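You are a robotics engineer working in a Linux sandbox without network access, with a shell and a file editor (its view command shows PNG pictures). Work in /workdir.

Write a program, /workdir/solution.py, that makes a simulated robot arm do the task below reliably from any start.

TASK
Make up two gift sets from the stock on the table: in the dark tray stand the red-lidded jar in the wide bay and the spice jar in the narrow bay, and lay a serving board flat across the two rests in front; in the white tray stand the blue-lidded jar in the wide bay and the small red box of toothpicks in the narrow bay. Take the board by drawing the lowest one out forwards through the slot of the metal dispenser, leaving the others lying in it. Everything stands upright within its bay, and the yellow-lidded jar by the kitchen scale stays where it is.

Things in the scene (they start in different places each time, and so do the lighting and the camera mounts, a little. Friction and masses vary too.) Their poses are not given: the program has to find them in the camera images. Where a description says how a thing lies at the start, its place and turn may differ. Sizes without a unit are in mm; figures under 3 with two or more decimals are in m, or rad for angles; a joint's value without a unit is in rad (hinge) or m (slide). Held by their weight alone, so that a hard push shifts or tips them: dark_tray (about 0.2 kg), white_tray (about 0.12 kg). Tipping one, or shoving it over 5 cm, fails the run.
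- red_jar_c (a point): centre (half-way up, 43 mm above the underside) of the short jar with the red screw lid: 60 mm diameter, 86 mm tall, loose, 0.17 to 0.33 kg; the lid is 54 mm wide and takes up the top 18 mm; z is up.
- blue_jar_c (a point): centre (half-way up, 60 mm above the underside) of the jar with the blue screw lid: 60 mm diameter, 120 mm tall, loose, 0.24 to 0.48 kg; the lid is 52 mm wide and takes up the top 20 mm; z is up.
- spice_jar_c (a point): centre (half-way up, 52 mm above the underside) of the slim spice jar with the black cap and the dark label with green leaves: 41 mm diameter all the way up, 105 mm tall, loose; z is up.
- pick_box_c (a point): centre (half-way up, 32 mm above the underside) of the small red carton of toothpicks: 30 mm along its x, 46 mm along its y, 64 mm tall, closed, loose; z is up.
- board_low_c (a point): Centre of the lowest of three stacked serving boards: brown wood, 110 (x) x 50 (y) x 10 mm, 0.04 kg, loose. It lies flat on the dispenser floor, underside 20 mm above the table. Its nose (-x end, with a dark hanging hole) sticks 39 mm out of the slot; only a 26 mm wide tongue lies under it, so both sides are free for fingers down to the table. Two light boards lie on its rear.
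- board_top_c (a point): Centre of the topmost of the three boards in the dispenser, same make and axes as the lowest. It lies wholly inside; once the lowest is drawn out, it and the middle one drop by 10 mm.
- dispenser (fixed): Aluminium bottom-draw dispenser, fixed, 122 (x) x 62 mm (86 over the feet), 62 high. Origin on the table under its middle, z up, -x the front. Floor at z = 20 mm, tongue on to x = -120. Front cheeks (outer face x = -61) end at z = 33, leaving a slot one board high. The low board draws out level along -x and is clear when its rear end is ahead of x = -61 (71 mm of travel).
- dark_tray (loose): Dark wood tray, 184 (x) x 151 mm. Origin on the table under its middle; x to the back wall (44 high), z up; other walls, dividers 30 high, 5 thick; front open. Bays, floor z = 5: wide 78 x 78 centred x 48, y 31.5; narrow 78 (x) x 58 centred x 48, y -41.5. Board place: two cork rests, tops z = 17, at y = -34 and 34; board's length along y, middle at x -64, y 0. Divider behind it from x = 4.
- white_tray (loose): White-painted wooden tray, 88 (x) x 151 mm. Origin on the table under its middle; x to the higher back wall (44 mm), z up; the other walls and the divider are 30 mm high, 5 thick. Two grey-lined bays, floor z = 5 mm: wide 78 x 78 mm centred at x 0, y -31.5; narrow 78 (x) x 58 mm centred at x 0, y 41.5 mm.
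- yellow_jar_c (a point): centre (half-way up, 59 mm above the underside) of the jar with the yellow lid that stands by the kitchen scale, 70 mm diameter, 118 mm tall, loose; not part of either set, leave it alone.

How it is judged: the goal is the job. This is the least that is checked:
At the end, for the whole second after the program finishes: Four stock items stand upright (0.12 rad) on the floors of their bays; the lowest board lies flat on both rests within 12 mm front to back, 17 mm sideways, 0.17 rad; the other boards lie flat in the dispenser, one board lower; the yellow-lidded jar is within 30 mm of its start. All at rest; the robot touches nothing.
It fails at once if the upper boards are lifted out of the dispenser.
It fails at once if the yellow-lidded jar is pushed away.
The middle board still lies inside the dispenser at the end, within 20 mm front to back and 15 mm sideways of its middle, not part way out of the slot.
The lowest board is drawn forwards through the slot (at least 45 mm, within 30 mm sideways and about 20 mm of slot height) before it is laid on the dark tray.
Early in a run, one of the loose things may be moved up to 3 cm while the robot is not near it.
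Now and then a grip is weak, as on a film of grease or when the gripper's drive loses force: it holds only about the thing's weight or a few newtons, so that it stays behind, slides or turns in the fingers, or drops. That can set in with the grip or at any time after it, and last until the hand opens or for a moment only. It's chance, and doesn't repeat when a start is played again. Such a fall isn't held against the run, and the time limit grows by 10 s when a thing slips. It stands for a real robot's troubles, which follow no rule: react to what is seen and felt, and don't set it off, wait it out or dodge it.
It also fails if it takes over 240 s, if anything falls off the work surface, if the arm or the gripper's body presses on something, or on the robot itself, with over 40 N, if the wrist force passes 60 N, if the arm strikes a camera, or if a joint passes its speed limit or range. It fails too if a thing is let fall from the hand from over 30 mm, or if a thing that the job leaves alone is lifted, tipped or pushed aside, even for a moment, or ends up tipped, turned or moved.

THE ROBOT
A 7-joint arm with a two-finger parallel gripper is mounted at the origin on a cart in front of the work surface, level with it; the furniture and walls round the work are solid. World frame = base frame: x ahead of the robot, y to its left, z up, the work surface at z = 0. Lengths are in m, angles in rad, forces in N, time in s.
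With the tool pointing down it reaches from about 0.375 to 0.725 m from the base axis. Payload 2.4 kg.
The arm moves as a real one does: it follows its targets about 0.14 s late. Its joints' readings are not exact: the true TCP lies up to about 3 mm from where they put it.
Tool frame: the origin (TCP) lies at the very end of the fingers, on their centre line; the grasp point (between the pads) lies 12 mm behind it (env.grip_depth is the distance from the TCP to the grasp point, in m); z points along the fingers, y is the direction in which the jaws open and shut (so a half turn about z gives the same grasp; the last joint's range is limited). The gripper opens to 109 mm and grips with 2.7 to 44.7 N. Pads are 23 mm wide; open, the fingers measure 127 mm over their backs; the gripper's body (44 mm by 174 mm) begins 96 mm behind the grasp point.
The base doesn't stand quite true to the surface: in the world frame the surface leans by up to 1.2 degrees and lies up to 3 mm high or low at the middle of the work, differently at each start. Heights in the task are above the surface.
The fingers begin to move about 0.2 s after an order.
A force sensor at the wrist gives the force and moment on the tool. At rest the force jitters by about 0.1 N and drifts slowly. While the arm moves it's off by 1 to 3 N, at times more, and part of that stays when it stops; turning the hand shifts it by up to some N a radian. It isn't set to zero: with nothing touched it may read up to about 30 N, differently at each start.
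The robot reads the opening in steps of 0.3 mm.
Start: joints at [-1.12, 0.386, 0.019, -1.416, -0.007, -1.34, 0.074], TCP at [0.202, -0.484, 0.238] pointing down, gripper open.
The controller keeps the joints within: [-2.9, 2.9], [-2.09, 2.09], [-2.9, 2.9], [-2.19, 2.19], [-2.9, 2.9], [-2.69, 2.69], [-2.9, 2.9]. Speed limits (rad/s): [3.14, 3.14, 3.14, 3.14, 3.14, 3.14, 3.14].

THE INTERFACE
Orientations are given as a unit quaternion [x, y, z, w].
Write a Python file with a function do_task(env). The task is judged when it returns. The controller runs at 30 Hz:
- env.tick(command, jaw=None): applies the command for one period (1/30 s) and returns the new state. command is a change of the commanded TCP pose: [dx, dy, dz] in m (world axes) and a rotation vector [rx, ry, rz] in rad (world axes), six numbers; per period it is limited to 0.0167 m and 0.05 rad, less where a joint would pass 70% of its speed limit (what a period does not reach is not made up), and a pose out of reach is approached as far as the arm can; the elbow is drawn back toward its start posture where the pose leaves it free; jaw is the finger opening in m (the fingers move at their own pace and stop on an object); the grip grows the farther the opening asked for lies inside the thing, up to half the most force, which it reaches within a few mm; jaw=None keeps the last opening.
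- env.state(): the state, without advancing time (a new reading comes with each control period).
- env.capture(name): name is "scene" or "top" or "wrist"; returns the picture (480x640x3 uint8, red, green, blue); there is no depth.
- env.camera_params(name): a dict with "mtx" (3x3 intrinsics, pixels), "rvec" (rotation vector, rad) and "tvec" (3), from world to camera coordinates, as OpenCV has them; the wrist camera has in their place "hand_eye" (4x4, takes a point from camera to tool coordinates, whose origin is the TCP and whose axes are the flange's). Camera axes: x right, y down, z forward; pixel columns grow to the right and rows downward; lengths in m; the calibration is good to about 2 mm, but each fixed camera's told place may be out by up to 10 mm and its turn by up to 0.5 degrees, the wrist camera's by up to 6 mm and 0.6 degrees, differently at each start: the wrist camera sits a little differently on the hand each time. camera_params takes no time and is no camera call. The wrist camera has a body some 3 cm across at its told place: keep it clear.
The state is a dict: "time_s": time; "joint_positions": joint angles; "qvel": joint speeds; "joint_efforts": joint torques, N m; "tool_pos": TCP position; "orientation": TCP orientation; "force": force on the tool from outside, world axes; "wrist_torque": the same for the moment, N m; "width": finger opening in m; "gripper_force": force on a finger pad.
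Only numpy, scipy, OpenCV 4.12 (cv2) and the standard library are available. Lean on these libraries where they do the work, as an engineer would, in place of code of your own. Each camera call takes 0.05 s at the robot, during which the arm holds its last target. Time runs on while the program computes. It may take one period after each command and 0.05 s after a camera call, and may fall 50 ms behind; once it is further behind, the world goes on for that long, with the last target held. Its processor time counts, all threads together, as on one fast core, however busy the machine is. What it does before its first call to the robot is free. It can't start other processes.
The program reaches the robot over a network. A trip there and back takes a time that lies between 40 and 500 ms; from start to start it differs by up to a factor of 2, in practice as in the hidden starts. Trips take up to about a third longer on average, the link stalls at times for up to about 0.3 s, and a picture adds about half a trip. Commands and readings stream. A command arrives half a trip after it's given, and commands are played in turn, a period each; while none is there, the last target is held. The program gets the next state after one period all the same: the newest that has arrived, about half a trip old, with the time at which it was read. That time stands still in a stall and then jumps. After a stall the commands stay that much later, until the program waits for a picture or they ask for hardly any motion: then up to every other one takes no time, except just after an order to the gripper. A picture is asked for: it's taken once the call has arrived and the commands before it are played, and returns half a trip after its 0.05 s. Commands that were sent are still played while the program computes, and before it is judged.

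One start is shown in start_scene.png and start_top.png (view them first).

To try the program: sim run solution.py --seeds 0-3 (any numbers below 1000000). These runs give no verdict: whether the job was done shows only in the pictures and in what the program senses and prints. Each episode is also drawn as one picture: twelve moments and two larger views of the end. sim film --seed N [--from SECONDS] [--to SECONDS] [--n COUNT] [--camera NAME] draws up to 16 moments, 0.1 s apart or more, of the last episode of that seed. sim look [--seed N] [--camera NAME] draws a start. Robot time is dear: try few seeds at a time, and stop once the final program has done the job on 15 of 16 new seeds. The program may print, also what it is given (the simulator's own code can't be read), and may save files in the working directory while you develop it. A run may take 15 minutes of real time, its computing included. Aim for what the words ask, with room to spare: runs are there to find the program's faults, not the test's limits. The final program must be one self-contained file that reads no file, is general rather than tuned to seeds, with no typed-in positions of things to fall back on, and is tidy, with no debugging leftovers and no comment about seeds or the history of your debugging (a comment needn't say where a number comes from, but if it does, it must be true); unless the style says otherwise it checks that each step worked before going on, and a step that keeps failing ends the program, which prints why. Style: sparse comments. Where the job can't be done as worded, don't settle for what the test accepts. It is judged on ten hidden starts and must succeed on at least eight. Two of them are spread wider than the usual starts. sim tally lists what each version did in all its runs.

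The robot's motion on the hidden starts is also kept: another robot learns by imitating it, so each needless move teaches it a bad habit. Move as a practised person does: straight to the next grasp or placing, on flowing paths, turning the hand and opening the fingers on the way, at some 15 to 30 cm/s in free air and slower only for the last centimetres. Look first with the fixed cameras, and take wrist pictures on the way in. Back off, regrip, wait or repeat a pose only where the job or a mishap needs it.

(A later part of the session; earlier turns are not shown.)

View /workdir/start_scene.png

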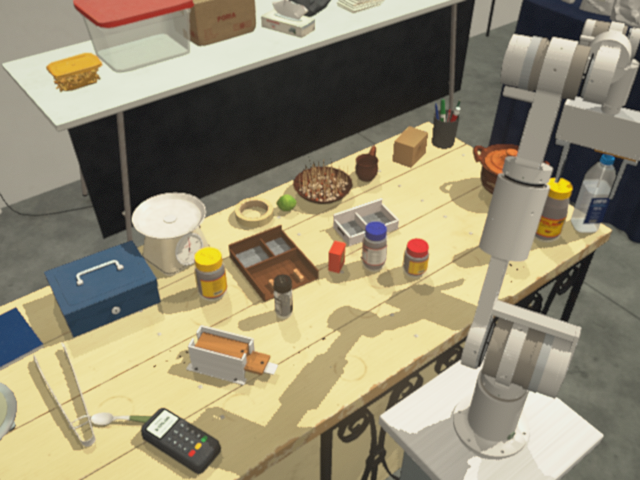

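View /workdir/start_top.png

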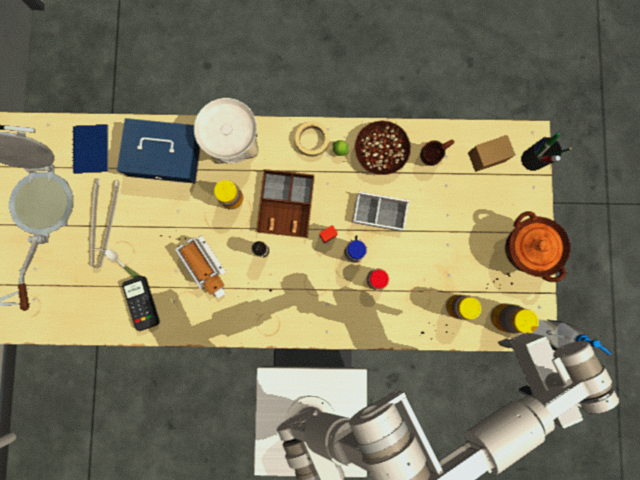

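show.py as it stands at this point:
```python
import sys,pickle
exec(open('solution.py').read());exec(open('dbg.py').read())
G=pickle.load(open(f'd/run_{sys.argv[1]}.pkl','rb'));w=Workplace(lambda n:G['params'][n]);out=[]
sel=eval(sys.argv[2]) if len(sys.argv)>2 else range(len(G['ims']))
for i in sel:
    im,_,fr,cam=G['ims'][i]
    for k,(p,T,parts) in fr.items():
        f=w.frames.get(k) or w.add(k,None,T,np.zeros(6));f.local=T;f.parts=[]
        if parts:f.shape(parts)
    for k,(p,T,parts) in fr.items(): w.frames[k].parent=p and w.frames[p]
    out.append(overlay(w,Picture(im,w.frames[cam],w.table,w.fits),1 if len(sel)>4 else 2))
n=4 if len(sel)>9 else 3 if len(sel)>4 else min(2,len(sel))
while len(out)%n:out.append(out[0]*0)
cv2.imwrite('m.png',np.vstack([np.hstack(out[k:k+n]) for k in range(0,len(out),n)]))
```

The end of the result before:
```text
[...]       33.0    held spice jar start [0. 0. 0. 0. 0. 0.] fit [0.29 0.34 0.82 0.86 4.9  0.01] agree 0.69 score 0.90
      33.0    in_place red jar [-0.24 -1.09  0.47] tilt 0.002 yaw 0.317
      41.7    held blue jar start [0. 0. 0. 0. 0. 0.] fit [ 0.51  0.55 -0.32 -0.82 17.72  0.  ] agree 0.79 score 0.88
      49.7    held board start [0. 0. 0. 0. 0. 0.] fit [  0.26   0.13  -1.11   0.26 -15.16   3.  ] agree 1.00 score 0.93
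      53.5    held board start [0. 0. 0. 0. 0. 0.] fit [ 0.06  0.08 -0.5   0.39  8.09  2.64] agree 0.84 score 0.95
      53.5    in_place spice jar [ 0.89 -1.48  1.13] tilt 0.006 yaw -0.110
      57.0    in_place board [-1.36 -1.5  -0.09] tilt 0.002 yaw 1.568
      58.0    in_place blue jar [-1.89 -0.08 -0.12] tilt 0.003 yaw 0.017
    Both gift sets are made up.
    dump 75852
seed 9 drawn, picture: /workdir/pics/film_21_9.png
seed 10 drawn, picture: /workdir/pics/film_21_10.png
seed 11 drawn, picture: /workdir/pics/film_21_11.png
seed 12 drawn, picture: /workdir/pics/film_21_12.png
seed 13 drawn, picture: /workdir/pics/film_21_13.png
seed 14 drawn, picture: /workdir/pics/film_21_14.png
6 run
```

```bash
cd /workdir; awk '/^seed 13: /,/dump/' o.txt | awk '$1<7 || ($1>73 && $1<86)' | cut -c1-170; python3 -c "
import pickle;G=pickle.load(open('d/run_98869.pkl','rb'));print(len(G['ims']),[i[3] for i in G['ims']])"; python3 show.py 98869 '[0,1,2,14,15,16,17,18,19,20,21,-1]'
```

View /workdir/m.png

```text
       0.0 find dark tray 0.92 0.82 [ 0.55 -0.25] -0.13
       0.0 find white tray 0.86 0.87 [0.56 0.02] -0.24
       0.0 find dispenser 0.82 0.65 [0.5  0.44] 0.39
       0.0 find red jar 0.72 0.66 [0.45 0.15] 0.00
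       0.0 find blue jar 0.87 0.76 [ 0.41 -0.12] -0.00
       0.0 find spice jar 0.75 0.71 [ 0.45 -0.01] -0.00
       0.0 find toothpick box 0.81 0.49 [ 0.39 -0.32] 1.90
       0.0 find yellow jar 0 0.89 0.68 [0.66 0.18] -0.00
       0.0 find yellow jar 1 0.82 0.61 [ 0.34 -0.42] 0.00
       0.0 find yellow jar 2 0.77 0.37 [ 0.31 -0.57] 0.00
       0.0 find yellow jar 3 0.58 0.03 [0.51 0.43] 0.00
       0.0 98 bare spots
       3.1    track toothpick box 0.90 jump [-9.33 -4.67]
       3.1       moved False agree 1.00 at [ 382.87 -323.4    -0.  ] 1.884
       5.3 grip toothpick box width 59.1 force 18.8 q [ 0.38 -0.32  0.04  6.6   0.    0.  ]
       6.8    locate toothpick box 0.94 -> 0.92 agree 0.99 mid [ 370.17 -280.77   14.65] axis [-0.07  1.   -0.  ]
       6.8    locate toothpick box 0.85 -> 0.93 agree 1.00 mid [ 370.29 -280.81   14.69] axis [-0.07  1.    0.  ]
       6.8    locate toothpick box 0.72 -> 0.93 agree 1.00 mid [ 370.14 -280.87   14.67] axis [-0.07  1.   -0.  ]
       6.8    locate toothpick box 0.65 -> 0.49 agree 0.66 mid [ 379.32 -283.67   22.25] axis [ 0.05 -1.   -0.  ]
       6.8    emblem 0.01 -0.0016
       6.8 stand_up cost 2.73 q [ 0.37 -0.28  0.01  1.64 -0.79  0.  ]
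      74.0    held board start [0. 0. 0. 0. 0. 0.] fit [ 0.02  0.08 -0.1  -0.01 -3.05  0.36] agree 0.65 score 0.90
      74.0    track dark tray 0.93 jump [-2.33  0.  ]
      74.0       moved False agree 0.99 at [ 540.59 -254.4    -0.46] -0.134
      74.0    confirm spice jar wrist 0.79 0.86
      74.0    in_place spice jar [ 1.96 -0.18  1.72] tilt 0.008 yaw 0.002
      75.8 place board q [ 0.47 -0.28  0.01  1.43  0.02  0.  ]
      77.4    confirm board wrist 0.93 0.59
      78.3    confirm board top 0.89 0.43
      78.3    confirm blue jar top 0.91 0.94
      78.3    in_place blue jar [ 0.15  0.82 -0.09] tilt 0.001 yaw 0.249
      80.0    slot 0.00 -0.124
      80.0    locate board 0.93 -> 0.71 agree 0.60 mid [ 475.8  -243.43   18.4 ] axis [-0.02  0.    1.  ]
      80.0    locate board 0.82 -> 0.80 agree 0.76 mid [ 470.65 -270.66    9.83] axis [-0.   -0.01  1.  ]
      80.0    locate board 0.81 -> 0.76 agree 0.71 mid [ 470.57 -271.08    9.21] axis [-0.02 -0.02  1.  ]
      80.0    locate board 0.81 -> 0.56 agree 0.41 mid [ 473.98 -271.93   27.1 ] axis [-0.   -0.02  1.  ]
      80.0    in_place board [ -3.07 -25.43 -11.57] tilt 0.008 yaw 1.583
      83.3 grip board width 49.7 force 22.3 q [ 0.47 -0.24  0.01  1.45  0.    0.  ]
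      84.3    held board start [0. 0. 6. 0. 0. 0.] fit [ 7.33  0.01 10.78  0.05 -0.84 -1.76] agree 0.70 score 0.57
      84.3    track dark tray 0.94 jump [ 0.   -2.33]
      84.3       moved False agree 0.96 at [ 540.43 -255.34   -0.63] -0.135
28 ['top', 'wrist', 'wrist', 'wrist', 'wrist', 'wrist', 'wrist', 'wrist', 'wrist', 'wrist', 'wrist', 'wrist', 'wrist', 'wrist', 'wrist', 'wrist', 'top', 'wrist', 'wrist', 'wrist', 'top', 'wrist', 'wrist', 'wrist', 'top', 'wrist', 'wrist', 'wrist']
```

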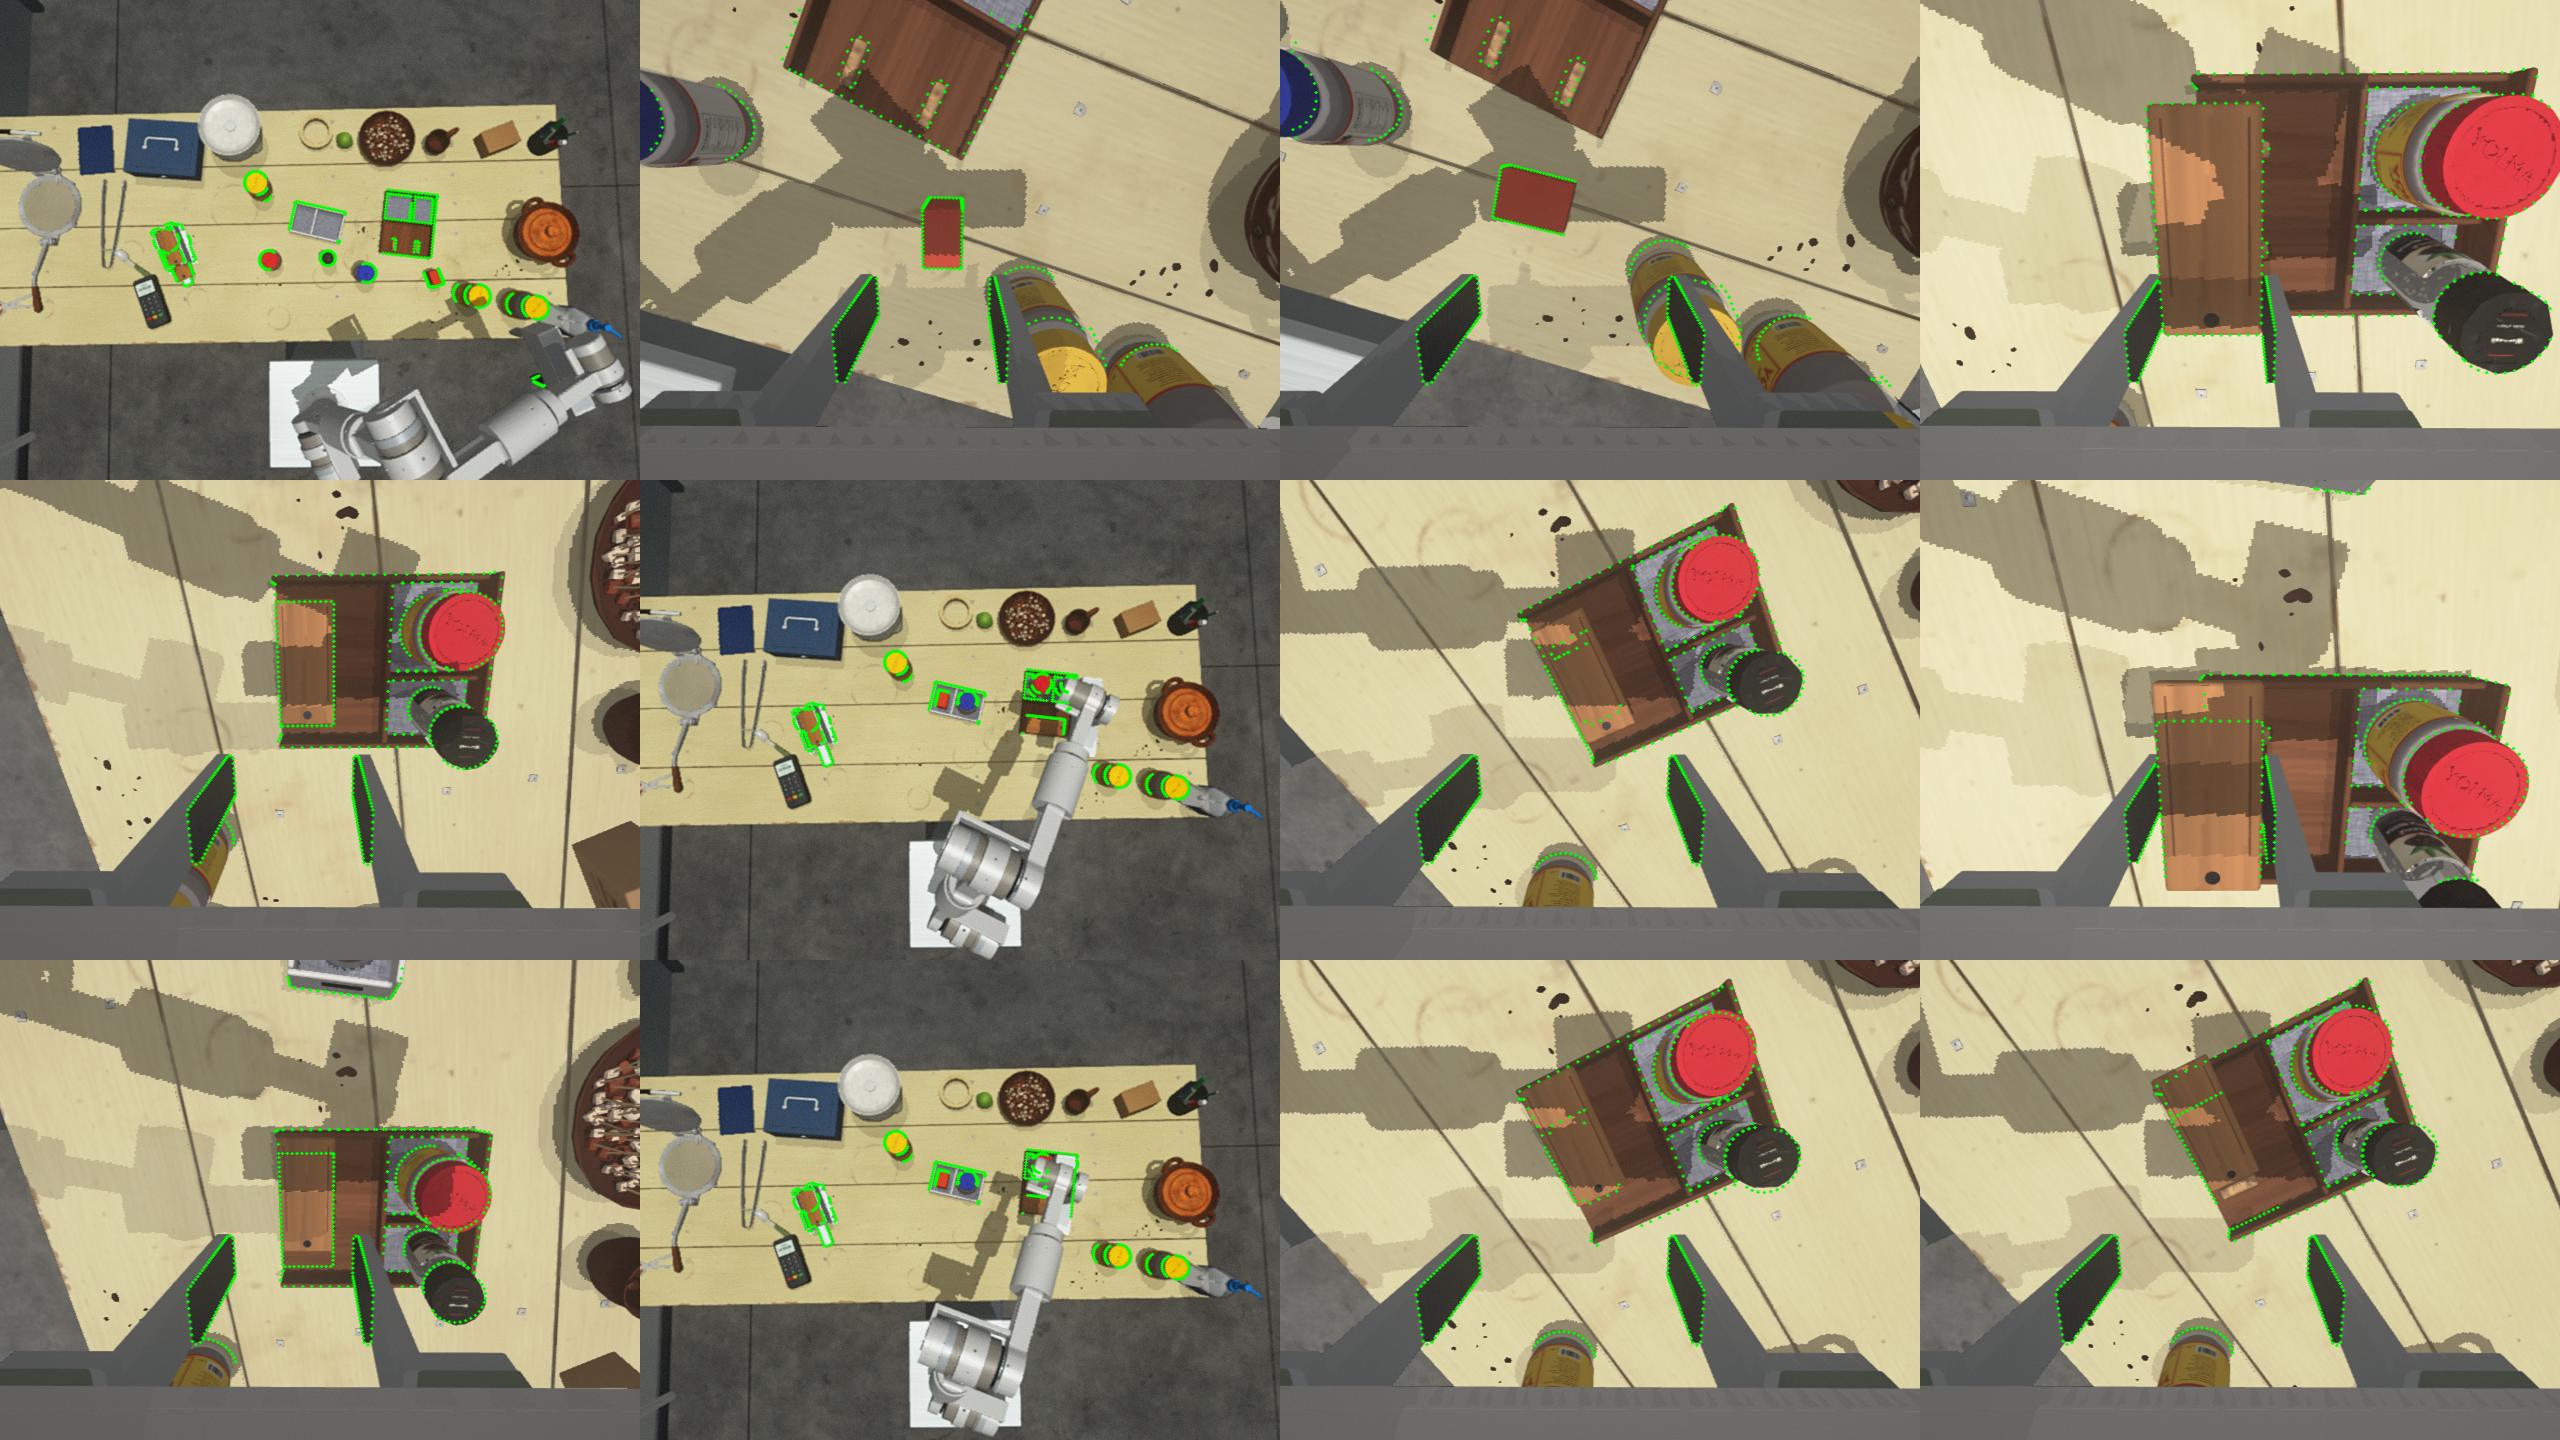

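```bash
cd /workdir; cat > lib.py <<'E'
import pickle,glob,sys
exec(open('full.py').read());exec(open('dbg.py').read())
log=print
np.set_printoptions(precision=2,suppress=True,linewidth=200)
F=colour_table();colour_table=lambda:F
def load(G,i):
    w=Workplace(lambda n:G['params'][n]);w.calibrated=True;im,_,fr,cam=G['ims'][i]
    for k,(p,T,parts) in fr.items():
        f=w.frames.get(k) or w.add(k,None,T,np.zeros(6));f.local=T;f.parts=[]
        if parts and k!='yellow jar 3':f.shape(MODELS.get(k,parts))
    for k,(p,T,parts) in fr.items(): w.frames[k].parent=p and w.frames[p]
    w.cov*=0.05
    return w,Picture(im,w.frames[cam],w.table,w.fits)
E
cat > t9.py <<'E'
exec(open('lib.py').read())
for f in sorted(glob.glob('d/run_*')):
    G=pickle.load(open(f,'rb'));out=[]
    I=[i for i,m in enumerate(G['ims']) if m[3]=='wrist' and m[2]['board'][0]=='grip']
    for i in [0,I[1],I[1]+1]:
        w,p=load(G,i);o=''
        uv=p.project(apply(w.table.world,grid(np.arange(.3,.75,.01),np.arange(-.45,.45,.01))));u,v=uv[p.inside(uv)].astype(int).T;S=p.smooth[v,u];S=S[p.fit(0,np.c_[u,v])>.5];lit=np.median(S[S[:,1]>=np.percentile(S[:,1],60)],0)
        for n,c in (('dark tray','wood'),('board','board')):
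            P,col,wt,_=w.template([w.frames[n]],p.eye,p,cells=40);u,v=np.rint(p.project(P[(wt>0)&(col==CLASSES.index(c))])).astype(int).T
            x=p.smooth[v,u]/lit*(185,174,138);h=(x[:,1]-x[:,2])/(x[:,0]-x[:,2]);o+=str(np.percentile(h,[15,50,85]))
        out.append(o)
    print(f[6:-4].ljust(6),' | '.join(out))
G=pickle.load(open('d/run_98869.pkl','rb'))
for c,j,s in G['log'][::2]:
    if 4.2<s['time_s']<6.2: print('%.2f'%s['time_s'],(s['tool_pos']*1e3).round(),'%.1f %.1f %.3f'%(s['width']*1e3,s['gripper_force'],j),s['force']-G['log'][0][2]['force'])
E
python3 t9.py; sim film --seed 13 --from 3 --to 6.3 --n 12 --camera wrist
```

```text
16687  [0.25 0.3  0.39][0.41 0.44 0.45] | [0.32 0.34 0.41][0.43 0.44 0.45] | [0.32 0.35 0.45][0.43 0.44 0.46]
41802  [0.33 0.36 0.42][0.4  0.42 0.43] | [0.31 0.32 0.34][0.39 0.4  0.41] | [0.29 0.32 0.35][0.4  0.41 0.42]
45656  [0.29 0.34 0.39][0.41 0.43 0.44] | [0.35 0.37 0.38][0.42 0.43 0.44] | [0.35 0.37 0.41][0.44 0.44 0.45]
51818  [0.28 0.32 0.39][0.42 0.45 0.46] | [0.32 0.34 0.36][0.43 0.43 0.44] | [0.33 0.35 0.37][0.44 0.45 0.45]
589    [0.23 0.25 0.3 ][0.34 0.36 0.38] | [0.27 0.29 0.31][0.36 0.37 0.38] | [0.24 0.26 0.28][0.34 0.35 0.36]
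61495  [0.33 0.37 0.44][0.4  0.42 0.44] | [0.34 0.36 0.37][0.42 0.42 0.43] | [0.33 0.35 0.37][0.4  0.42 0.42]
63223  [0.32 0.35 0.42][0.4  0.42 0.44] | [0.37 0.39 0.41][0.42 0.43 0.43] | [0.35 0.37 0.39][0.41 0.42 0.42]
64591  [0.26 0.29 0.34][0.35 0.37 0.39] | [0.31 0.33 0.35][0.39 0.4  0.4 ] | [0.29 0.32 0.34][0.36 0.38 0.39]
75852  [0.32 0.36 0.44][0.39 0.42 0.44] | [0.37 0.4  0.45][0.42 0.43 0.45] | [0.4  0.43 0.52][0.44 0.45 0.47]
77184  [0.28 0.33 0.43][0.37 0.39 0.4 ] | [0.31 0.34 0.4 ][0.36 0.37 0.38] | [0.33 0.36 0.43][0.38 0.38 0.39]
7918   [0.3  0.34 0.38][0.38 0.41 0.42] | [0.34 0.36 0.38][0.4  0.41 0.42] | [0.35 0.37 0.4 ][0.41 0.42 0.43]
8273   [0.28 0.32 0.38][0.39 0.43 0.45] | [0.34 0.36 0.38][0.43 0.44 0.45] | [0.33 0.35 0.39][0.39 0.44 0.45]
86690  [0.25 0.28 0.34][0.36 0.39 0.4 ] | [0.32 0.34 0.4 ][0.39 0.4  0.42] | [0.29 0.31 0.39][0.36 0.37 0.38]
95265  [0.28 0.32 0.4 ][0.39 0.41 0.43] | [0.33 0.35 0.37][0.41 0.42 0.43] | [0.32 0.34 0.37][0.4  0.42 0.43]
98869  [0.33 0.35 0.43][0.42 0.44 0.45] | [0.34 0.36 0.4 ][0.42 0.43 0.44] | [0.32 0.35 0.4 ][0.41 0.42 0.43]
4.26 [ 372. -328.  141.] 59.1 0.0 0.059 [ 0.2  -1.09  0.1 ]
4.31 [ 372. -328.  141.] 59.1 0.0 0.059 [ 0.8  -0.9  -0.04]
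4.40 [ 373. -327.  141.] 59.1 0.0 0.059 [ 0.68 -1.11 -0.07]
4.47 [ 374. -327.  141.] 59.1 0.0 0.059 [ 0.57 -1.22  0.07]
4.53 [ 374. -327.  141.] 59.1 0.0 0.059 [ 0.59 -0.99 -0.17]
4.59 [ 374. -326.  141.] 59.1 0.0 0.059 [ 0.6  -0.91  0.41]
4.62 [ 375. -326.  141.] 59.1 0.0 0.059 [ 0.8  -0.61  0.1 ]
4.71 [ 375. -326.  139.] 59.1 0.0 0.059 [-0.26 -0.94  0.74]
4.77 [ 378. -327.  135.] 59.1 0.0 0.059 [ 0.25 -0.89  0.5 ]
4.86 [ 381. -326.  123.] 59.1 0.0 0.059 [-0.61 -0.26  0.11]
4.93 [ 384. -324.  111.] 59.1 0.0 0.007 [-0.04 -1.25 -0.01]
5.00 [ 387. -323.   99.] 59.1 0.0 0.007 [ 0.37 -0.39 -0.06]
5.05 [ 388. -321.   90.] 59.1 0.0 0.007 [ 0.86 -1.75  0.08]
5.11 [ 389. -320.   80.] 59.1 0.0 0.007 [ 0.92 -0.42 -0.37]
5.16 [ 389. -320.   71.] 59.1 0.0 0.007 [ 2.2  -0.11  0.52]
5.24 [ 392. -328.   63.] 59.1 12.3 0.007 [-1.29  0.49 25.29]
5.33 [ 396. -342.   59.] 59.1 19.6 0.072 [  2.33 -12.27  37.94]
5.38 [ 397. -343.   58.] 59.1 4.6 0.072 [  5.85 -15.44  15.44]
5.46 [ 387. -322.   40.] 59.1 0.0 0.072 [-2.96  0.72 -1.7 ]
5.52 [ 389. -320.   37.] 59.1 0.0 0.072 [1.65 0.36 0.06]
5.59 [ 388. -321.   36.] 55.9 0.0 0.072 [ 0.56 -0.31 -0.26]
5.67 [ 386. -322.   35.] 46.6 0.0 0.072 [ 0.45 -0.68 -0.47]
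5.73 [ 385. -323.   35.] 37.0 0.0 0.072 [ 0.92 -1.07 -0.38]
5.80 [ 383. -323.   35.] 27.4 0.0 0.072 [ 0.77 -0.52  0.11]
5.85 [ 383. -324.   35.] 20.0 0.0 0.072 [ 0.32 -0.91  0.21]
5.93 [ 382. -323.   35.] 9.8 0.0 0.072 [ 0.68 -0.44  0.28]
6.00 [ 383. -323.   35.] 9.3 0.0 0.072 [ 0.79 -0.48  0.04]
6.07 [ 383. -323.   35.] 16.2 0.0 0.072 [ 0.88 -0.92  0.17]
6.12 [ 383. -323.   35.] 24.2 0.0 0.072 [ 0.53 -0.65 -0.01]
picture: /workdir/pics/part_1_13.png
```

View /workdir/pics/part_1_13.png

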